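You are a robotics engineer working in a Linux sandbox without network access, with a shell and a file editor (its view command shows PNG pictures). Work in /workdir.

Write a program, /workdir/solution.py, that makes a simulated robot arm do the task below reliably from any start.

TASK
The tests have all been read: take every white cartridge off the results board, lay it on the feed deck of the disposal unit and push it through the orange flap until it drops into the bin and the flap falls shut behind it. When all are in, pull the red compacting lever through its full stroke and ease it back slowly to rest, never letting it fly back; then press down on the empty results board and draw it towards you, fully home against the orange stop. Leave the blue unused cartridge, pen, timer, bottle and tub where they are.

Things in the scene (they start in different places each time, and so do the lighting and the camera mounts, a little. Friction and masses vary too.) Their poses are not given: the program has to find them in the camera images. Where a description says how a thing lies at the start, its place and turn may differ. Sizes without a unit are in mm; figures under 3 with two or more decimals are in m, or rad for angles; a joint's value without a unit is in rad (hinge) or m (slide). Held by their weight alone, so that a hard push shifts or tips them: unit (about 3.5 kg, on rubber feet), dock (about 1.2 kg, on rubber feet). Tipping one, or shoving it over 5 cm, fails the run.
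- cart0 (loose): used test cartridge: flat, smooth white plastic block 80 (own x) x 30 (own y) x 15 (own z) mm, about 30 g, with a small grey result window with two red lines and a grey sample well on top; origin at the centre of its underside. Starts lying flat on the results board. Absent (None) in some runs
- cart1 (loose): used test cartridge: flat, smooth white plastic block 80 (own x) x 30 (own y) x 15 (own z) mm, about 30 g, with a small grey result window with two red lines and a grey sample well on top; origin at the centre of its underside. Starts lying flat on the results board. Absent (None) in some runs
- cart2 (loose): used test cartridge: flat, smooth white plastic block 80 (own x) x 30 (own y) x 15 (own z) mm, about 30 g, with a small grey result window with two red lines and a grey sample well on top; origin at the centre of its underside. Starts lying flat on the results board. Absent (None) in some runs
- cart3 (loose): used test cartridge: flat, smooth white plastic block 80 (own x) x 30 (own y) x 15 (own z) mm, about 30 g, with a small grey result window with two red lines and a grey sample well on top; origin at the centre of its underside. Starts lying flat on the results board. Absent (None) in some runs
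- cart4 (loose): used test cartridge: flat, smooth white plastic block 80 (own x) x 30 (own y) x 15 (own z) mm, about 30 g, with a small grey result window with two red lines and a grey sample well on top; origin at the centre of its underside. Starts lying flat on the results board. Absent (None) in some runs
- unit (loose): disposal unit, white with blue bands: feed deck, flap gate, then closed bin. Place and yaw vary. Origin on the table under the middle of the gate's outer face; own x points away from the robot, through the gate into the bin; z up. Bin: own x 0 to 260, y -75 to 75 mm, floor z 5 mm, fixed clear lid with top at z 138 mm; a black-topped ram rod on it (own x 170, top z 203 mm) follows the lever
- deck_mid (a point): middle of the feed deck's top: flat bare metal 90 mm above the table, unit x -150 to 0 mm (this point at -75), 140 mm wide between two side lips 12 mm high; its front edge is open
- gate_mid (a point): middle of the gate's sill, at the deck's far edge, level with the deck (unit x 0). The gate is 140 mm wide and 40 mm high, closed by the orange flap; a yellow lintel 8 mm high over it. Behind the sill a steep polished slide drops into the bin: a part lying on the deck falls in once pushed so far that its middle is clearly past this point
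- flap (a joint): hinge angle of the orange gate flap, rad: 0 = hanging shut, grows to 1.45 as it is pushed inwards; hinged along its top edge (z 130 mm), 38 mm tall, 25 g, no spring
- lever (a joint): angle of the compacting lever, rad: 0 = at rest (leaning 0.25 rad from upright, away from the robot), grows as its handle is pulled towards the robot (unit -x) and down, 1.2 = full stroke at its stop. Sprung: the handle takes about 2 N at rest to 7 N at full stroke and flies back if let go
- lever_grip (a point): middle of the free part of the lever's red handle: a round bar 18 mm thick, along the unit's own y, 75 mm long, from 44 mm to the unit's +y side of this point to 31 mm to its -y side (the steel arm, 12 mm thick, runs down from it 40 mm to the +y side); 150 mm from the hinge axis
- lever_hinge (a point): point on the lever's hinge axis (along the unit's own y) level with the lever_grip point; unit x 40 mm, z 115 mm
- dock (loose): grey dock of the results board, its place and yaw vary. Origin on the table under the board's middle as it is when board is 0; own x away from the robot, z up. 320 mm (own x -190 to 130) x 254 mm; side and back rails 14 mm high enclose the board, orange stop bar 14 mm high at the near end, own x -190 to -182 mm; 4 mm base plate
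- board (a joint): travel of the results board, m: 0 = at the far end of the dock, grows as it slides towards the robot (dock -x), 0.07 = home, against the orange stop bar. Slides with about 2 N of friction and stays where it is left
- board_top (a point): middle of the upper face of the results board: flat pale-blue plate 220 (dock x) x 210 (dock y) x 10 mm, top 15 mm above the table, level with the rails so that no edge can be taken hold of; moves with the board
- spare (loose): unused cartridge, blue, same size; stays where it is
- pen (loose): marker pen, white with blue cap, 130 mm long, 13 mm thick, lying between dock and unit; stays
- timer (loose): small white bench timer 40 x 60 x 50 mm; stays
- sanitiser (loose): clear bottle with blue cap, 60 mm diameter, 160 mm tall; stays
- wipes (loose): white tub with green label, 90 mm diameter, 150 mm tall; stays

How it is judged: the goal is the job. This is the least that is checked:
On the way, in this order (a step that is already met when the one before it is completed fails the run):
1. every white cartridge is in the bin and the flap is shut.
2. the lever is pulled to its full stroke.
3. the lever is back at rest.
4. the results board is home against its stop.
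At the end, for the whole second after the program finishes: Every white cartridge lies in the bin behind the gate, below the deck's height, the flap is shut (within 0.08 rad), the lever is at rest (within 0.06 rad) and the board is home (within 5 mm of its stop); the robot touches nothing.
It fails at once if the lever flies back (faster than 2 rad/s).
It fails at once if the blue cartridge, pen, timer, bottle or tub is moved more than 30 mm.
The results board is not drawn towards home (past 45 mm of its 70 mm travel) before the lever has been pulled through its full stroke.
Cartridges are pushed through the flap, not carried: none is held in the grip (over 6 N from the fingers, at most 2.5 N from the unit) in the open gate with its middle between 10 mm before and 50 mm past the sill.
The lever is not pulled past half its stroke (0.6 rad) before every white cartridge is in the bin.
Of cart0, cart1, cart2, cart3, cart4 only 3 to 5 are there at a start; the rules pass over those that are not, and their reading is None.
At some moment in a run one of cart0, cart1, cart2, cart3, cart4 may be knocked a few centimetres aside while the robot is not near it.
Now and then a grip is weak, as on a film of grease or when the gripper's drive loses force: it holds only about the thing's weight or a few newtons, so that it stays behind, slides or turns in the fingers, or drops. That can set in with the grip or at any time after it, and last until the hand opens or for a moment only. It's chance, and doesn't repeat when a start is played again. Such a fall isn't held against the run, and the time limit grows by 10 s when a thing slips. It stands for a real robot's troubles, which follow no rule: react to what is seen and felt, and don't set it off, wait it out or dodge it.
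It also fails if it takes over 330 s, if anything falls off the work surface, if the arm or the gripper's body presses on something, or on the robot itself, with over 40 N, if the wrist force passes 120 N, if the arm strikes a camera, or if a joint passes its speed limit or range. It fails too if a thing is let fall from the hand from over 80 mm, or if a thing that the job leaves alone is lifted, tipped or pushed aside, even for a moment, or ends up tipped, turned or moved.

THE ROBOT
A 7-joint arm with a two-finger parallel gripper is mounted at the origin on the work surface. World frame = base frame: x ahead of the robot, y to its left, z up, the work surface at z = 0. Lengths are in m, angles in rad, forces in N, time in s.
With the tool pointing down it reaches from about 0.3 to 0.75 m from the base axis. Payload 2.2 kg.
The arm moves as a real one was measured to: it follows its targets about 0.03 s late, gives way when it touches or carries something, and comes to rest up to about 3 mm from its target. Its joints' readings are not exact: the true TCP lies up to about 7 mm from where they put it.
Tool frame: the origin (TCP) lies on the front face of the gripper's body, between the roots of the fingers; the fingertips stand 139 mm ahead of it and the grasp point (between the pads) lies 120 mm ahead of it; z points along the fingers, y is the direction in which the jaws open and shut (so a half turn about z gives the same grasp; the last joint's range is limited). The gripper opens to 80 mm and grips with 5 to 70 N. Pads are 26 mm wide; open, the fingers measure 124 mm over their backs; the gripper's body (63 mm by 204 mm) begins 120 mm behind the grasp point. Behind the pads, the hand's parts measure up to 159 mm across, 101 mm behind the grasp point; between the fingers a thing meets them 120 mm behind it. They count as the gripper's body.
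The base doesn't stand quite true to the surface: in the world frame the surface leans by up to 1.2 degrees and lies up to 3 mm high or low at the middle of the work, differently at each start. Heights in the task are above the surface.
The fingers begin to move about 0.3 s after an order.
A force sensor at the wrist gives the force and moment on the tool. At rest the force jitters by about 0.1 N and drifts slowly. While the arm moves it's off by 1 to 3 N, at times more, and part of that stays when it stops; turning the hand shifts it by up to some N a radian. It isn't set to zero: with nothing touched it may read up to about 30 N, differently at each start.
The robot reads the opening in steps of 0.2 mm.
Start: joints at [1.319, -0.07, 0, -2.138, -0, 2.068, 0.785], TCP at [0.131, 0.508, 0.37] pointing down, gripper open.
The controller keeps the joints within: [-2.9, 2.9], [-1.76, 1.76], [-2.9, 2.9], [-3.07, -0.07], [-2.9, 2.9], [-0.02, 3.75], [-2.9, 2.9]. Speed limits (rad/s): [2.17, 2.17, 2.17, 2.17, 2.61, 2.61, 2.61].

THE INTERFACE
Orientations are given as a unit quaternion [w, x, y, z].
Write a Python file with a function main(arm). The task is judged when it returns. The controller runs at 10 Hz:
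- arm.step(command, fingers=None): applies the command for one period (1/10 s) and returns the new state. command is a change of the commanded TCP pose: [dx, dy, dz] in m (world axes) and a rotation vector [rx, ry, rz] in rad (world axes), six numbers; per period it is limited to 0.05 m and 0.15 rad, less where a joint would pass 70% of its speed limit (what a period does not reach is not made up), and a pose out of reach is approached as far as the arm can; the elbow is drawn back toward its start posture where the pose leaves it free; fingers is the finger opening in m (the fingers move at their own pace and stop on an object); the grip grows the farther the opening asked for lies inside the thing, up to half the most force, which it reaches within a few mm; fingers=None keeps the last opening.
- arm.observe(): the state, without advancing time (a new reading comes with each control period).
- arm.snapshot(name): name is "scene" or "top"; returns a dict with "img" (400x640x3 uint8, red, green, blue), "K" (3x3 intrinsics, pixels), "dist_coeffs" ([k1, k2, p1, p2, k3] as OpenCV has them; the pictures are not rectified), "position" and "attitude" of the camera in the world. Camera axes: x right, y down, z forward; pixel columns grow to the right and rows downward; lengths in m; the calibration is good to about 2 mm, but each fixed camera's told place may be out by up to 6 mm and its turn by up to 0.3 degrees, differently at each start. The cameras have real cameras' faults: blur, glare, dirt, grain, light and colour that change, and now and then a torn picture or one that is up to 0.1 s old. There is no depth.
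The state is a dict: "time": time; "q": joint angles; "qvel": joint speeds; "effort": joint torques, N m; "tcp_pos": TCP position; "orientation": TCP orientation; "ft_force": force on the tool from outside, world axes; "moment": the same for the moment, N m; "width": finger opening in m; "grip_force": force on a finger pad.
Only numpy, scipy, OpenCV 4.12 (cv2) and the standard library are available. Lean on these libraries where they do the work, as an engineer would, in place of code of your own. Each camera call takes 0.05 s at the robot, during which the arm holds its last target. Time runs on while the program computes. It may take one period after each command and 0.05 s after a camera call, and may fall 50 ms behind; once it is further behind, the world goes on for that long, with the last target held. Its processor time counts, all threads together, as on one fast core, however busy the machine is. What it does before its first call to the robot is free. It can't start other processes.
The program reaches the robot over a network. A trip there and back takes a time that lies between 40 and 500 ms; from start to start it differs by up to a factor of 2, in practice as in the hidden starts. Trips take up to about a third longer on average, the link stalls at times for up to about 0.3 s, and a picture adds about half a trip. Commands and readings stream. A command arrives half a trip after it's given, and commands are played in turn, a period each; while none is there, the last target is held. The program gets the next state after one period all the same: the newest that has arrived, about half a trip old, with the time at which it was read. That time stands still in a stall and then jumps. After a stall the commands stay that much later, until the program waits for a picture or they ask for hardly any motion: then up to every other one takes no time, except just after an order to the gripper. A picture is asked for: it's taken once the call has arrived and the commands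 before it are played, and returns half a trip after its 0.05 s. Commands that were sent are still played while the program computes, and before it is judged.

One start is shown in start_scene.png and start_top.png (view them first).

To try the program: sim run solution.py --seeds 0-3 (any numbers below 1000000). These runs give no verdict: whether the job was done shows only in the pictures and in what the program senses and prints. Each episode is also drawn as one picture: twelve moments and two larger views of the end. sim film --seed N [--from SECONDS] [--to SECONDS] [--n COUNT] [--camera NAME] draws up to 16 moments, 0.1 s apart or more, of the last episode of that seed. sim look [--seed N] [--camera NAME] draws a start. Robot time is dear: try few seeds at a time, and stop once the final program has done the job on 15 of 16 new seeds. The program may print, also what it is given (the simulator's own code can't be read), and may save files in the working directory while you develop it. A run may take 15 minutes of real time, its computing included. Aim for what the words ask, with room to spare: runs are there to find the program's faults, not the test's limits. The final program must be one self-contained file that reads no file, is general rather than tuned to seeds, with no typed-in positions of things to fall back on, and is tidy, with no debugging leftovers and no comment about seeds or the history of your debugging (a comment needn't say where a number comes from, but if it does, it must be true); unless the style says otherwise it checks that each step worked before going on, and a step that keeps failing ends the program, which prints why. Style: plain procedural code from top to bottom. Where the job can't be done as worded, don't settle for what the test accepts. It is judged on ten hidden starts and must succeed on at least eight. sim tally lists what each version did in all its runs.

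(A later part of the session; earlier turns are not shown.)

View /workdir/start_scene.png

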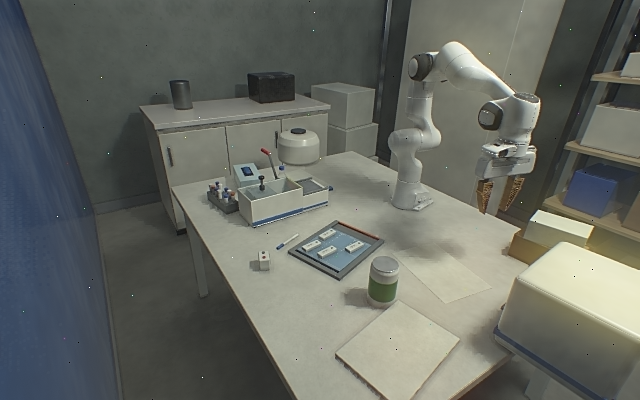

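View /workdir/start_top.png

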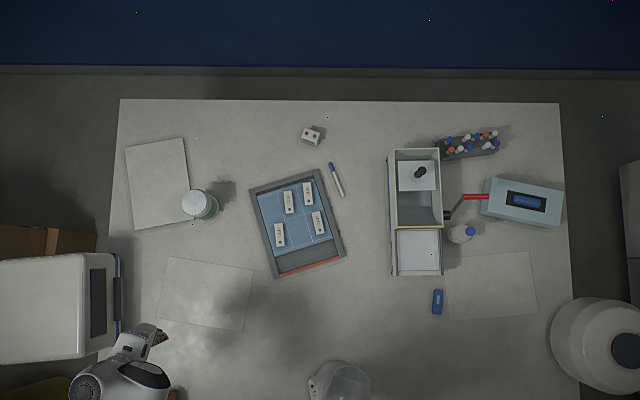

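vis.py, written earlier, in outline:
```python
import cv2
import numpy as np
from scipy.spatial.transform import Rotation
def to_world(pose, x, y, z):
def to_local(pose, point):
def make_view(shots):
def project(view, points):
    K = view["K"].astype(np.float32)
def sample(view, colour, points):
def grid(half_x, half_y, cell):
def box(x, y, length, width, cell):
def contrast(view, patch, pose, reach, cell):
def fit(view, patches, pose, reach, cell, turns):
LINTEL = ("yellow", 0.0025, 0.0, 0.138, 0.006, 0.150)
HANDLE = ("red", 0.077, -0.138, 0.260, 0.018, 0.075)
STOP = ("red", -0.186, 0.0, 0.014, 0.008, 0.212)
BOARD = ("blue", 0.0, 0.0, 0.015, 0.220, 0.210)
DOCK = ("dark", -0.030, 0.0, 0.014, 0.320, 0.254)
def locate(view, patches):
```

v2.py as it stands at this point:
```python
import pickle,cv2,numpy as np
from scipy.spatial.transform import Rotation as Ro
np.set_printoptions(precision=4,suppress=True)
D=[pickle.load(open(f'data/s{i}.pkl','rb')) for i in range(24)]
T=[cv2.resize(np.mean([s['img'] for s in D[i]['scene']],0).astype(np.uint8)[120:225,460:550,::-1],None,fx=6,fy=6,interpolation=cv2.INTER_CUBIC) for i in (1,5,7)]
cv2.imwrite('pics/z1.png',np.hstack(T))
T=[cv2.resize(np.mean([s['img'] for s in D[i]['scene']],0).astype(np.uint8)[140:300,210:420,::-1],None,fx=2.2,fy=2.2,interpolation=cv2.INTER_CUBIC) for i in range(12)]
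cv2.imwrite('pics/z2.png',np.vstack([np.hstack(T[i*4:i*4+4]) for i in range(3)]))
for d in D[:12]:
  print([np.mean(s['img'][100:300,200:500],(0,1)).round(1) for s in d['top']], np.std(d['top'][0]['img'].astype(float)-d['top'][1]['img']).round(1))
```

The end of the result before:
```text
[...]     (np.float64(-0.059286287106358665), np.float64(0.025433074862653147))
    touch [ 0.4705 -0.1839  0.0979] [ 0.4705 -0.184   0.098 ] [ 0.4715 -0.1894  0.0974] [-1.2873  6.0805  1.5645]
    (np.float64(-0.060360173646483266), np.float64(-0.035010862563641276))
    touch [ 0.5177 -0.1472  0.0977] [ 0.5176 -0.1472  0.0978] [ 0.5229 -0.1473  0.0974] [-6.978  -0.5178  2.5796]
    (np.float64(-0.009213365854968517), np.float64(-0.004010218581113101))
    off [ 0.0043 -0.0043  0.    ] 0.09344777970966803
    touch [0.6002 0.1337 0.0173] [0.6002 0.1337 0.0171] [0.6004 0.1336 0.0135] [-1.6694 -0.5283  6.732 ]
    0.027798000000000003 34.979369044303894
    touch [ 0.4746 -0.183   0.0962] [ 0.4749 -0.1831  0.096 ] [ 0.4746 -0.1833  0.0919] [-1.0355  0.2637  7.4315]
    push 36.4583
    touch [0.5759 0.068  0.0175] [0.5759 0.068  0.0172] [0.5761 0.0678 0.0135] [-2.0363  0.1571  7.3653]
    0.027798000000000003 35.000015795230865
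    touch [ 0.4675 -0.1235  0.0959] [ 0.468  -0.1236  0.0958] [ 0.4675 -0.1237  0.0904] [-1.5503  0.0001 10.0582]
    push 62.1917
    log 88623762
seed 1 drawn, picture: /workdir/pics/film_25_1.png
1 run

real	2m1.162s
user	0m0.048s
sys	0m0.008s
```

View /workdir/pics/film_25_1.png

```bash
cd /workdir; cat > show.py <<'E'
import pickle,sys
from vis import *
np.set_printoptions(precision=4,suppress=True,linewidth=170)
def groups(S):
    G=[]
    for s in S:
        if G and G[-1][0]['name']==s['name'] and len(G[-1])<3: G[-1].append(s)
        else: G.append([s])
    return G
if __name__=='__main__':
  L,S=pickle.load(open(f'data/r_{sys.argv[1]}.pkl','rb'))
  if len(sys.argv)>2:
    for r in L:
        if float(sys.argv[2])<r['time']<float(sys.argv[3]):
            t=r['tcp_pos']+Rotation.from_quat(r['orientation'],scalar_first=True).apply([0,0,.139])
            print('%.2f'%r['time'],t,((r['goal']-t)*1e3).round(1),(r['ft_force']-L[0]['ft_force']).round(1),'%.4f %.1f'%(r['width'],r['grip_force']))
  else:
    T=[]
    for g in groups(S):
        im=np.median([s['img'] for s in g],0).astype(np.uint8)[...,::-1]
        im=cv2.resize(im[110:320,190:490] if g[0]['name']=='top' else im[145:299,210:430],(480,336),interpolation=cv2.INTER_CUBIC)
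        cv2.putText(im,'%.1f'%g[0]['time'],(5,20),0,.6,(0,0,255),2); T.append(im)
    T=T[:24]
    T+=[T[0]*0]*(-len(T)%4)
    cv2.imwrite('pics/z1.png',np.vstack([np.hstack(T[i:i+4]) for i in range(0,len(T),4)]))
E
python3 show.py 88623762; python3 show.py 88623762 8 40 | awk 'NR%2==0'
```

View /workdir/pics/z1.png

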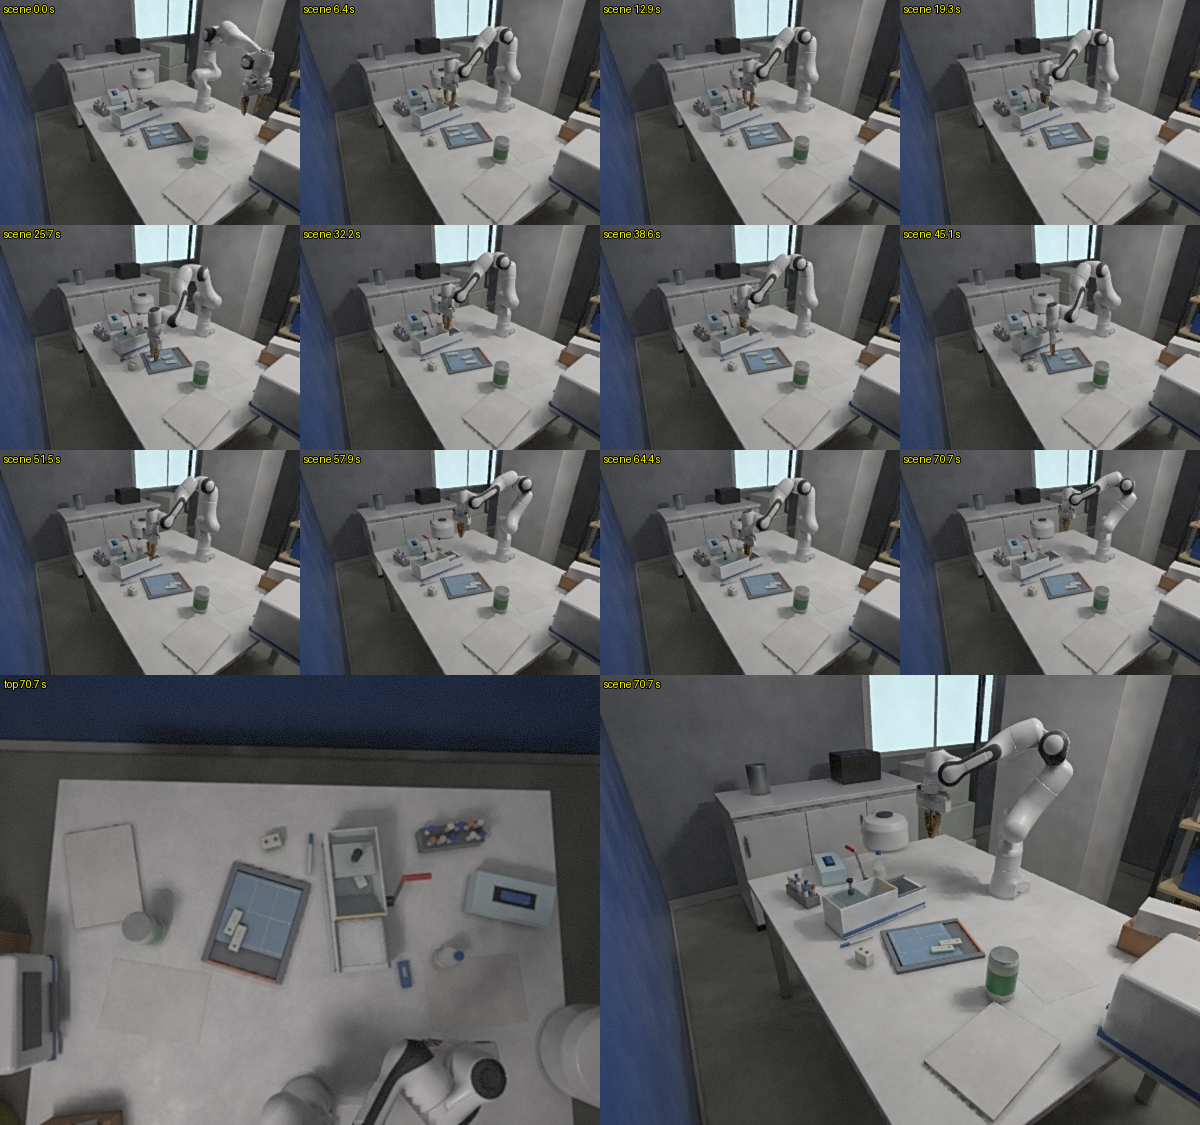

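```text
8.12 [ 0.4672 -0.1485  0.0974] [-0.5 -0.7  0. ] [-0.2 -0.2  0.3] 0.0701 0.0
8.32 [ 0.4672 -0.1484  0.0974] [-0.5 -0.8  0.1] [-0.3 -0.   0.2] 0.0701 0.0
8.52 [ 0.4675 -0.1473  0.0973] [-1.1  1.1  0.1] [-0.5 -0.3  0.3] 0.0701 0.0
8.72 [ 0.4673 -0.1436  0.0969] [-1.3  0.4  0.6] [-0.3 -0.1 -0.1] 0.0701 0.0
8.92 [ 0.4668 -0.1407  0.0972] [-1.1  0.5  0.3] [-0.7 -0.1  0.1] 0.0701 0.0
9.11 [ 0.4664 -0.1377  0.0971] [-1.   0.4  0.3] [-0.2 -0.4  0.1] 0.0701 0.0
9.32 [ 0.4658 -0.1346  0.0972] [-0.9  0.3  0.3] [-0.3 -0.  -0. ] 0.0701 0.0
9.52 [ 0.4654 -0.1316  0.0972] [-0.8  0.3  0.2] [-0.3 -0.1  0.2] 0.0701 0.0
9.72 [ 0.465  -0.1286  0.0973] [-0.8  0.2  0.2] [-0.  -0.3  0.1] 0.0701 0.0
9.92 [ 0.4647 -0.1257  0.0973] [-0.8  0.3  0.2] [-0.4 -0.2 -0. ] 0.0701 0.0
10.12 [ 0.4645 -0.1243  0.0975] [-0.9  1.9 -0. ] [-0.  -2.6  0.2] 0.0699 1.1
10.32 [ 0.4644 -0.1239  0.0979] [-1.1  3.  -0.4] [ 0.3 -5.2  0.5] 0.0699 2.3
10.52 [ 0.4644 -0.1239  0.0979] [-1.1  3.  -0.5] [ 0.4 -4.9  0.5] 0.0699 2.2
10.72 [ 0.4644 -0.124   0.0979] [-0.7  0.3 -0.5] [ 0.4 -4.2  0.5] 0.0699 1.9
10.92 [ 0.4639 -0.1284  0.098 ] [  1.7 -11.   -0.5] [-0.2  1.5  0.3] 0.0701 0.0
11.12 [ 0.4659 -0.1485  0.0976] [ 0.8 -0.7 -0.2] [-0.1 -1.4 -0.1] 0.0701 0.0
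11.32 [ 0.4668 -0.1493  0.0974] [-0.1  0.1  0.1] [0.  0.  0.1] 0.0701 0.0
11.52 [ 0.4669 -0.1491  0.0974] [-0.1 -0.1  0.1] [-0.1 -0.3  0.2] 0.0701 0.0
11.72 [ 0.4667 -0.1501  0.0975] [ 0.4 -2.1 -0. ] [-0.2 -0.4  0.1] 0.0701 0.0
11.91 [ 0.4667 -0.1534  0.098 ] [ 0.7 -1.7 -0.5] [-0.3 -0.1  0.4] 0.0701 0.0
12.12 [ 0.4673 -0.1564  0.0977] [ 0.6 -1.8 -0.3] [-0.1  0.  -0. ] 0.0701 0.0
12.32 [ 0.4675 -0.1596  0.0978] [ 0.6 -1.5 -0.4] [ 0.  -0.2  0.1] 0.0701 0.0
12.52 [ 0.4679 -0.1624  0.0978] [ 0.6 -1.7 -0.3] [-0.4  0.1  0.7] 0.0701 0.0
12.72 [ 0.4683 -0.1654  0.0978] [ 0.6 -1.6 -0.4] [-0.5 -0.2  0.5] 0.0701 0.0
12.93 [ 0.4686 -0.1685  0.0978] [ 0.6 -1.5 -0.3] [ 0.1 -0.1  0.4] 0.0701 0.0
13.12 [ 0.469  -0.1714  0.0978] [ 0.6 -1.7 -0.4] [-0.2  0.2  0.3] 0.0701 0.0
13.32 [ 0.4693 -0.1744  0.0978] [ 0.7 -1.6 -0.3] [-0.   0.2  0.2] 0.0701 0.0
13.53 [ 0.4697 -0.1775  0.0978] [ 0.6 -1.5 -0.3] [-0.1 -0.  -0.1] 0.0701 0.0
13.72 [ 0.47   -0.1803  0.0978] [ 0.7 -1.7 -0.3] [-0.4 -0.1 -0.1] 0.0701 0.0
13.92 [ 0.4704 -0.1833  0.0978] [ 0.6 -1.7 -0.3] [-0.3  0.3  0.2] 0.0701 0.2
14.12 [ 0.4705 -0.1837  0.0978] [ 0.9 -4.2 -0.4] [-0.8  3.2  0.9] 0.0699 1.7
14.32 [ 0.4705 -0.1841  0.0979] [ 1.  -5.4 -0.5] [-1.5  6.1  2. ] 0.0699 3.2
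14.52 [ 0.4705 -0.184   0.098 ] [ 1.  -5.4 -0.5] [-1.5  5.9  1.8] 0.0699 3.0
14.72 [ 0.4706 -0.184   0.0979] [ 2.  -2.9 -0.5] [-1.8  5.1  1.9] 0.0699 2.8
14.91 [ 0.474  -0.1805  0.0984] [ 5.4 10.  -0.9] [-0.4 -1.6  0.7] 0.0701 0.0
15.12 [ 0.4832 -0.1578  0.0978] [ 2.9  3.7 -0.3] [-0.3  0.7 -0.1] 0.0608 0.0
15.32 [ 0.4868 -0.1499  0.098 ] [ 0.4 -1.7 -0.6] [-0.1  0.2 -0.2] 0.0411 0.0
15.52 [ 0.4868 -0.15    0.0978] [ 0.4 -1.6 -0.4] [-0.1 -0.2 -0. ] 0.0209 0.0
15.72 [ 0.4868 -0.15    0.0979] [ 0.4 -1.6 -0.4] [-0.1 -0.2 -0. ] 0.0103 0.0
15.92 [ 0.4868 -0.15    0.0979] [ 0.4 -1.6 -0.4] [-0.2 -0.1  0. ] 0.0101 0.0
16.12 [ 0.4868 -0.15    0.0979] [ 0.4 -1.6 -0.4] [-0.2 -0.1 -0.1] 0.0101 0.0
16.32 [ 0.4868 -0.15    0.0979] [ 0.4 -1.6 -0.4] [-0.2 -0.1 -0. ] 0.0101 0.0
16.52 [ 0.4868 -0.15    0.0979] [ 0.4 -1.6 -0.4] [-0.2 -0.2 -0.1] 0.0101 0.0
16.72 [ 0.4868 -0.15    0.0979] [ 1.9 -1.4 -0.4] [-0.2 -0.1  0. ] 0.0101 0.0
16.93 [ 0.489  -0.1505  0.0981] [ 2.6 -0.5 -0.6] [-0.1 -0.3  0.2] 0.0101 0.0
17.12 [ 0.4922 -0.1501  0.0976] [ 2.4 -0.6 -0.1] [-0.2 -0.1 -0.1] 0.0101 0.0
17.32 [ 0.4951 -0.1499  0.0979] [ 2.5 -0.4 -0.4] [-0.1 -0.3 -0.1] 0.0101 0.0
17.52 [ 0.4981 -0.1496  0.0977] [ 2.5 -0.4 -0.3] [-0.  -0.1 -0. ] 0.0101 0.0
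17.73 [ 0.5012 -0.1492  0.0978] [ 2.4 -0.4 -0.3] [-0.2  0.4  0. ] 0.0101 0.0
17.92 [ 0.5041 -0.1488  0.0977] [ 2.5 -0.4 -0.3] [0.  0.  0.1] 0.0101 0.0
18.12 [ 0.507  -0.1485  0.0978] [ 2.5 -0.4 -0.3] [-0.  -0.2  0.2] 0.0101 0.0
18.32 [ 0.5101 -0.1481  0.0977] [ 2.3 -0.5 -0.3] [-0.1 -0.1  0.2] 0.0101 0.0
18.52 [ 0.513  -0.1478  0.0978] [ 2.5 -0.4 -0.3] [-0.4 -0.1  0.3] 0.0101 0.0
18.72 [ 0.516  -0.1474  0.0977] [ 2.5 -0.4 -0.3] [-0.2 -0.4  0.1] 0.0101 0.0
18.92 [ 0.5177 -0.1472  0.0976] [ 3.7 -0.3 -0.2] [-3.  -0.5  1.5] 0.0101 1.5
19.12 [ 0.5177 -0.1471  0.0978] [ 5.2 -0.2 -0.3] [-7.  -0.8  2.4] 0.0101 3.3
19.31 [ 0.5176 -0.1471  0.0978] [ 5.3 -0.2 -0.3] [-7.1 -0.7  2.6] 0.0101 3.5
19.94 [ 0.5176 -0.1471  0.0978] [ 1.8 -0.6  0.1] [-6.9 -0.7  2.7] 0.0101 3.4
20.15 [ 0.511  -0.148   0.0982] [-14.   -2.4   2.3] [1.  0.4 0.2] 0.0101 0.0
20.34 [ 0.4825 -0.1523  0.1028] [-8.  -0.8  0.2] [-0.9 -0.6  0.4] 0.0101 0.0
20.55 [ 0.4703 -0.1525  0.104 ] [ 0.7 -1.   2.8] [-0.7  0.1 -0.4] 0.0101 0.0
20.74 [ 0.4728 -0.1533  0.1146] [-1.7 -0.2 14.8] [-0.3 -0.4 -1.5] 0.0101 0.0
20.94 [ 0.4723 -0.153   0.147 ] [-1.2 -0.5 10.5] [-0.3 -0.3  0.4] 0.0101 0.0
21.14 [ 0.4719 -0.1529  0.1681] [-0.8 -0.7  1.9] [-0.2 -0.1  0.6] 0.0101 0.0
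21.33 [ 0.4722 -0.1509  0.1705] [ 4.5  9.8 -0.5] [-0.4 -1.4  0.2] 0.0101 0.0
21.53 [ 0.4826 -0.1252  0.1704] [ 9.8 19.2 -0.4] [-1.3  0.   0.6] 0.0111 0.0
21.74 [ 0.5035 -0.0801  0.17  ] [12.3 25.7 -0. ] [-0.8 -2.   0.8] 0.0298 0.0
21.94 [ 0.5293 -0.0203  0.17  ] [13.2 25.3 -0. ] [ 0.   0.  -0.3] 0.0492 0.0
22.14 [0.5557 0.0389 0.1698] [12.4 23.   0.2] [ 0.5  0.8 -0.6] 0.0519 0.0
22.35 [0.5797 0.0922 0.1696] [ 8.4 14.   0.4] [-0.6 -0.1  0.7] 0.0519 0.0
22.54 [0.5947 0.1245 0.1695] [4.3 6.  0.5] [0.3 0.8 0.1] 0.0519 0.0
22.74 [0.6004 0.1358 0.1696] [-0.  -2.3 -2.7] [0.1 0.4 0.4] 0.0519 0.0
22.94 [0.5993 0.1335 0.1601] [  1.1   0.  -15.9] [-0.3  0.   2.3] 0.0519 0.0
23.15 [0.5991 0.1346 0.1239] [  1.3  -1.  -16.4] [-0.4 -0.3 -0. ] 0.0519 0.0
23.34 [0.5991 0.1342 0.0869] [  1.3  -0.6 -16.1] [-1.4 -0.3  0.1] 0.0519 0.0
23.55 [0.5995 0.1344 0.0541] [ 0.9 -0.9 -6.1] [-0.5 -0.1 -0.7] 0.0519 0.0
23.74 [0.6002 0.1342 0.0441] [ 0.2 -0.6  0.9] [-0.3 -0.2 -0.6] 0.0519 0.0
23.94 [0.6006 0.1338 0.0446] [-0.2 -0.2  0.4] [-0.  -0.   0.1] 0.0519 0.0
24.14 [0.6005 0.1338 0.0444] [-0.  -0.2 -0.9] [-0.3  0.1  0.1] 0.0519 0.0
24.34 [0.6001 0.1337 0.0432] [ 0.3 -0.1 -2.7] [-0.2 -0.5  0.4] 0.0519 0.0
24.55 [0.6002 0.1337 0.0393] [ 0.2 -0.1 -1.8] [-0.2 -0.  -0.1] 0.0519 0.0
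24.74 [0.6002 0.1337 0.0368] [ 0.3 -0.1 -2.3] [-0.1  0.2  0.1] 0.0519 0.0
24.94 [0.6002 0.1337 0.0336] [ 0.3 -0.1 -2.1] [-0.2  0.  -0. ] 0.0519 0.0
25.14 [0.6002 0.1337 0.0307] [ 0.3 -0.1 -2.2] [0.  0.  0.4] 0.0519 0.0
25.34 [0.6002 0.1337 0.0277] [ 0.3 -0.1 -2.2] [-0.3  0.   0.2] 0.0519 0.0
25.54 [0.6002 0.1337 0.0247] [ 0.3 -0.1 -2.2] [-0.3 -0.2 -0.2] 0.0519 0.0
25.74 [0.6002 0.1337 0.0217] [ 0.3 -0.1 -2.2] [-0.2 -0.2  0.1] 0.0519 0.0
25.94 [0.6001 0.1337 0.0187] [ 0.3 -0.1 -2.2] [-0.2 -0.   0.3] 0.0519 0.0
26.14 [0.6002 0.1337 0.0173] [ 0.2 -0.1 -3.8] [-1.3 -0.5  4.2] 0.0519 2.0
26.34 [0.6002 0.1337 0.0171] [ 0.2 -0.1 -3.6] [-1.7 -0.3  6.6] 0.0519 3.1
26.55 [0.6002 0.1337 0.0171] [ 0.2 -0.1 -3.6] [-1.8 -0.5  6.8] 0.0519 3.3
26.74 [0.6004 0.1338 0.0173] [ 0.1 -0.2  1.1] [-2.3 -0.7  4.3] 0.0519 2.2
26.94 [0.6013 0.134  0.0192] [-0.9 -0.4  0.8] [-0.4  0.1  0.3] 0.0519 0.0
27.15 [0.6011 0.1339 0.0199] [-0.7 -0.3  0.2] [-0.4 -0.2 -0. ] 0.0519 0.0
27.34 [0.6011 0.134  0.0199] [-0.7 -0.4  0.2] [-0.2  0.   0.2] 0.0487 0.0
27.54 [0.6011 0.1339 0.0199] [-0.7 -0.3  0.2] [-0.2 -0.1  0. ] 0.0298 1.5
27.75 [0.6011 0.1339 0.0199] [-0.7 -0.3  0.2] [-0.3 -0.1  0.3] 0.0278 35.0
27.94 [0.6011 0.1339 0.0198] [-0.7 -0.3  3.7] [-0.3  0.   0.7] 0.0278 35.0
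28.14 [0.6016 0.134  0.0239] [-1.2 -0.4 25. ] [ 0.1  0.2 -1.4] 0.0278 35.0
28.34 [0.6024 0.1341 0.0555] [-1.9 -0.5 34.5] [ 0.6 -0.1 -0.7] 0.0278 35.0
28.54 [0.602 0.134 0.099] [-1.6 -0.4 32.2] [ 0.6 -1.1  0.4] 0.0278 35.0
28.74 [0.6016 0.1339 0.1389] [-1.2 -0.3 17.7] [-0.6  0.   1.2] 0.0278 35.0
28.94 [0.6011 0.1338 0.1597] [-1.8 -3.3  0.3] [-0.4 -0.   1.4] 0.0278 35.0
29.14 [0.5992 0.1291 0.159 ] [ -9.4 -22.2   1. ] [ 0.3  1.2 -0.4] 0.0278 35.0
29.34 [0.5887 0.0997 0.16  ] [-16.3 -36.5   0. ] [-0.   0.4  0. ] 0.0278 35.0
29.54 [0.5697 0.0518 0.1601] [-19.9 -45.7  -0.1] [-0.1  0.8 -1. ] 0.0278 35.0
29.74 [ 0.546  -0.008   0.1602] [-20.7 -47.7  -0.2] [-0.3  0.6  0.5] 0.0278 35.0
29.94 [ 0.5208 -0.0692  0.1601] [-18.2 -43.7  -0.1] [ 0.3  0.2 -0.2] 0.0278 35.0
30.14 [ 0.4986 -0.124   0.16  ] [-13.4 -32.6   0. ] [-0.3 -0.6 -0. ] 0.0278 35.0
30.34 [ 0.4826 -0.1637  0.1599] [ -6.7 -16.5   0.1] [ 0.2 -1.3 -0.4] 0.0278 35.0
30.54 [ 0.4751 -0.1824  0.1598] [-0.5 -0.9 -3.2] [-0.6 -1.2 -0.2] 0.0278 35.0
30.74 [ 0.474  -0.182   0.1559] [  0.6  -1.3 -21.7] [-0.7  0.2  1.3] 0.0278 35.0
30.94 [ 0.4731 -0.183   0.1291] [  1.6  -0.3 -17.2] [ 0.1 -0.9 -1.3] 0.0278 35.0
31.15 [ 0.4741 -0.1828  0.1084] [ 0.6 -0.5  0.1] [-0.3  0.1 -1.3] 0.0278 35.0
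31.34 [ 0.4745 -0.1832  0.1079] [ 0.2 -0.1  0.5] [-0.3 -0.3  0.2] 0.0278 35.0
31.54 [ 0.4746 -0.1829  0.1079] [ 0.1 -0.4 -0.9] [-0.2 -0.2 -0.1] 0.0278 35.0
31.74 [ 0.4742 -0.1828  0.1075] [ 0.5 -0.5 -3.5] [-0.4 -0.4  0.4] 0.0278 35.0
31.94 [ 0.474  -0.1827  0.104 ] [ 0.6 -0.6 -3. ] [-0.3  0.  -0.2] 0.0278 35.0
32.15 [ 0.4741 -0.1828  0.1011] [ 0.6 -0.5 -3.1] [-0.3 -0.2 -0.1] 0.0278 35.0
32.34 [ 0.474  -0.1828  0.0981] [ 0.6 -0.5 -3.2] [-0.3 -0.1  0.1] 0.0278 35.0
32.54 [ 0.4746 -0.183   0.0962] [ 0.1 -0.3 -4.2] [-0.9  0.1  4.3] 0.0278 35.0
32.74 [ 0.4748 -0.1831  0.096 ] [-0.2 -0.2 -4.1] [-1.3 -0.1  7. ] 0.0278 35.0
32.94 [ 0.4749 -0.1831  0.096 ] [-0.2 -0.2 -4.1] [-1.3  0.   7.6] 0.0278 35.0
33.14 [ 0.4749 -0.1831  0.096 ] [-0.2 -0.2  0. ] [-1.7 -0.2  7.4] 0.0278 35.0
33.34 [ 0.4752 -0.183   0.0962] [-0.6 -0.3  1.2] [-0.4 -0.2  0.5] 0.0278 35.0
33.54 [ 0.4752 -0.1827  0.0967] [-0.6 -0.6  0.7] [-0.5  0.1  0.2] 0.0278 35.0
33.75 [ 0.4752 -0.1827  0.0967] [-0.6 -0.6  0.7] [-0.4 -0.1  0.1] 0.0317 0.0
33.93 [ 0.4752 -0.1826  0.0967] [-0.6 -0.7  0.7] [-0.4 -0.2  0.3] 0.0443 0.0
34.15 [ 0.4752 -0.1826  0.0967] [-3.3 -1.   0.8] [-0.4 -0.1  0.1] 0.0450 0.0
34.34 [ 0.472  -0.1832  0.0968] [-18.8  -2.7   0.9] [ 0.7 -0.5  0. ] 0.0450 0.0
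34.54 [ 0.4495 -0.1856  0.0977] [-22.9  -3.4   0.4] [0.7 0.3 0.6] 0.0450 0.0
34.74 [ 0.4223 -0.1887  0.0982] [-14.6  -2.6   0.2] [-0.9 -0.7 -0.1] 0.0450 0.0
34.94 [ 0.4061 -0.1903  0.0987] [-1.  -1.3 -0.2] [-1.  -0.5  0.4] 0.0450 0.0
35.14 [ 0.405  -0.1903  0.0987] [ 0.1 -1.3 -0.3] [-0.  -0.2  0.3] 0.0450 0.0
35.34 [ 0.405  -0.1904  0.0988] [ 0.1 -1.2 -0.3] [-0.2 -0.2  0.3] 0.0416 0.0
35.54 [ 0.405  -0.1904  0.0988] [ 0.2 -1.2 -0.3] [-0.3 -0.2  0.2] 0.0226 0.0
36.56 [ 0.4049 -0.1905  0.0988] [ 0.7 -1.  -0.3] [-0.4 -0.1  0.2] 0.0101 0.0
36.76 [ 0.4065 -0.1902  0.0993] [ 3.2 -0.8 -0.8] [-0.6 -0.2  0.4] 0.0101 0.0
36.96 [ 0.4131 -0.19    0.0989] [ 4.5 -0.1 -0.5] [-0.5  0.   0.6] 0.0101 0.0
37.16 [ 0.4228 -0.1893  0.0989] [ 5.9  0.5 -0.4] [-0.4  0.   0.2] 0.0101 0.0
37.36 [ 0.4353 -0.188   0.0988] [ 6.8  0.8 -0.4] [-0.4  0.2  0.4] 0.0101 0.0
37.56 [ 0.4496 -0.1861  0.0988] [ 7.3  0.7 -0.3] [-0.5  0.5  0.2] 0.0101 0.1
37.76 [ 0.4648 -0.1844  0.0987] [ 7.3  0.8 -0.2] [ 0.  -0.3 -0.4] 0.0101 0.1
37.97 [ 0.4803 -0.1825  0.0988] [ 6.   0.5 -0.3] [-0.3 -0.2  0.3] 0.0101 0.0
38.17 [ 0.4937 -0.1808  0.0987] [ 5.   0.3 -0.2] [-0.  -0.1  0.2] 0.0101 0.0
38.36 [ 0.5041 -0.1794  0.0987] [ 4.1  0.2 -0.2] [ 0.3 -0.4  0.7] 0.0101 0.0
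38.57 [ 0.5121 -0.1785  0.0987] [ 2.2 -0.1 -0.2] [ 0.2 -0.1  0.1] 0.0101 0.0
38.76 [ 0.5157 -0.1781  0.0987] [ 0.7 -0.3 -0.2] [ 0.  -0.2  0.6] 0.0101 0.0
38.92 [ 0.5161 -0.178   0.0987] [ 0.2 -0.3 -0.2] [-0.4 -0.1  0.1] 0.0101 0.0
38.92 [ 0.5161 -0.178   0.0987] [ 0.2 -0.3 -0.2] [-0.4 -0.1  0.1] 0.0101 0.0
39.81 [ 0.516  -0.1779  0.0987] [-2.5 -0.8  0.8] [-0.1 -0.   0.5] 0.0101 0.0
```

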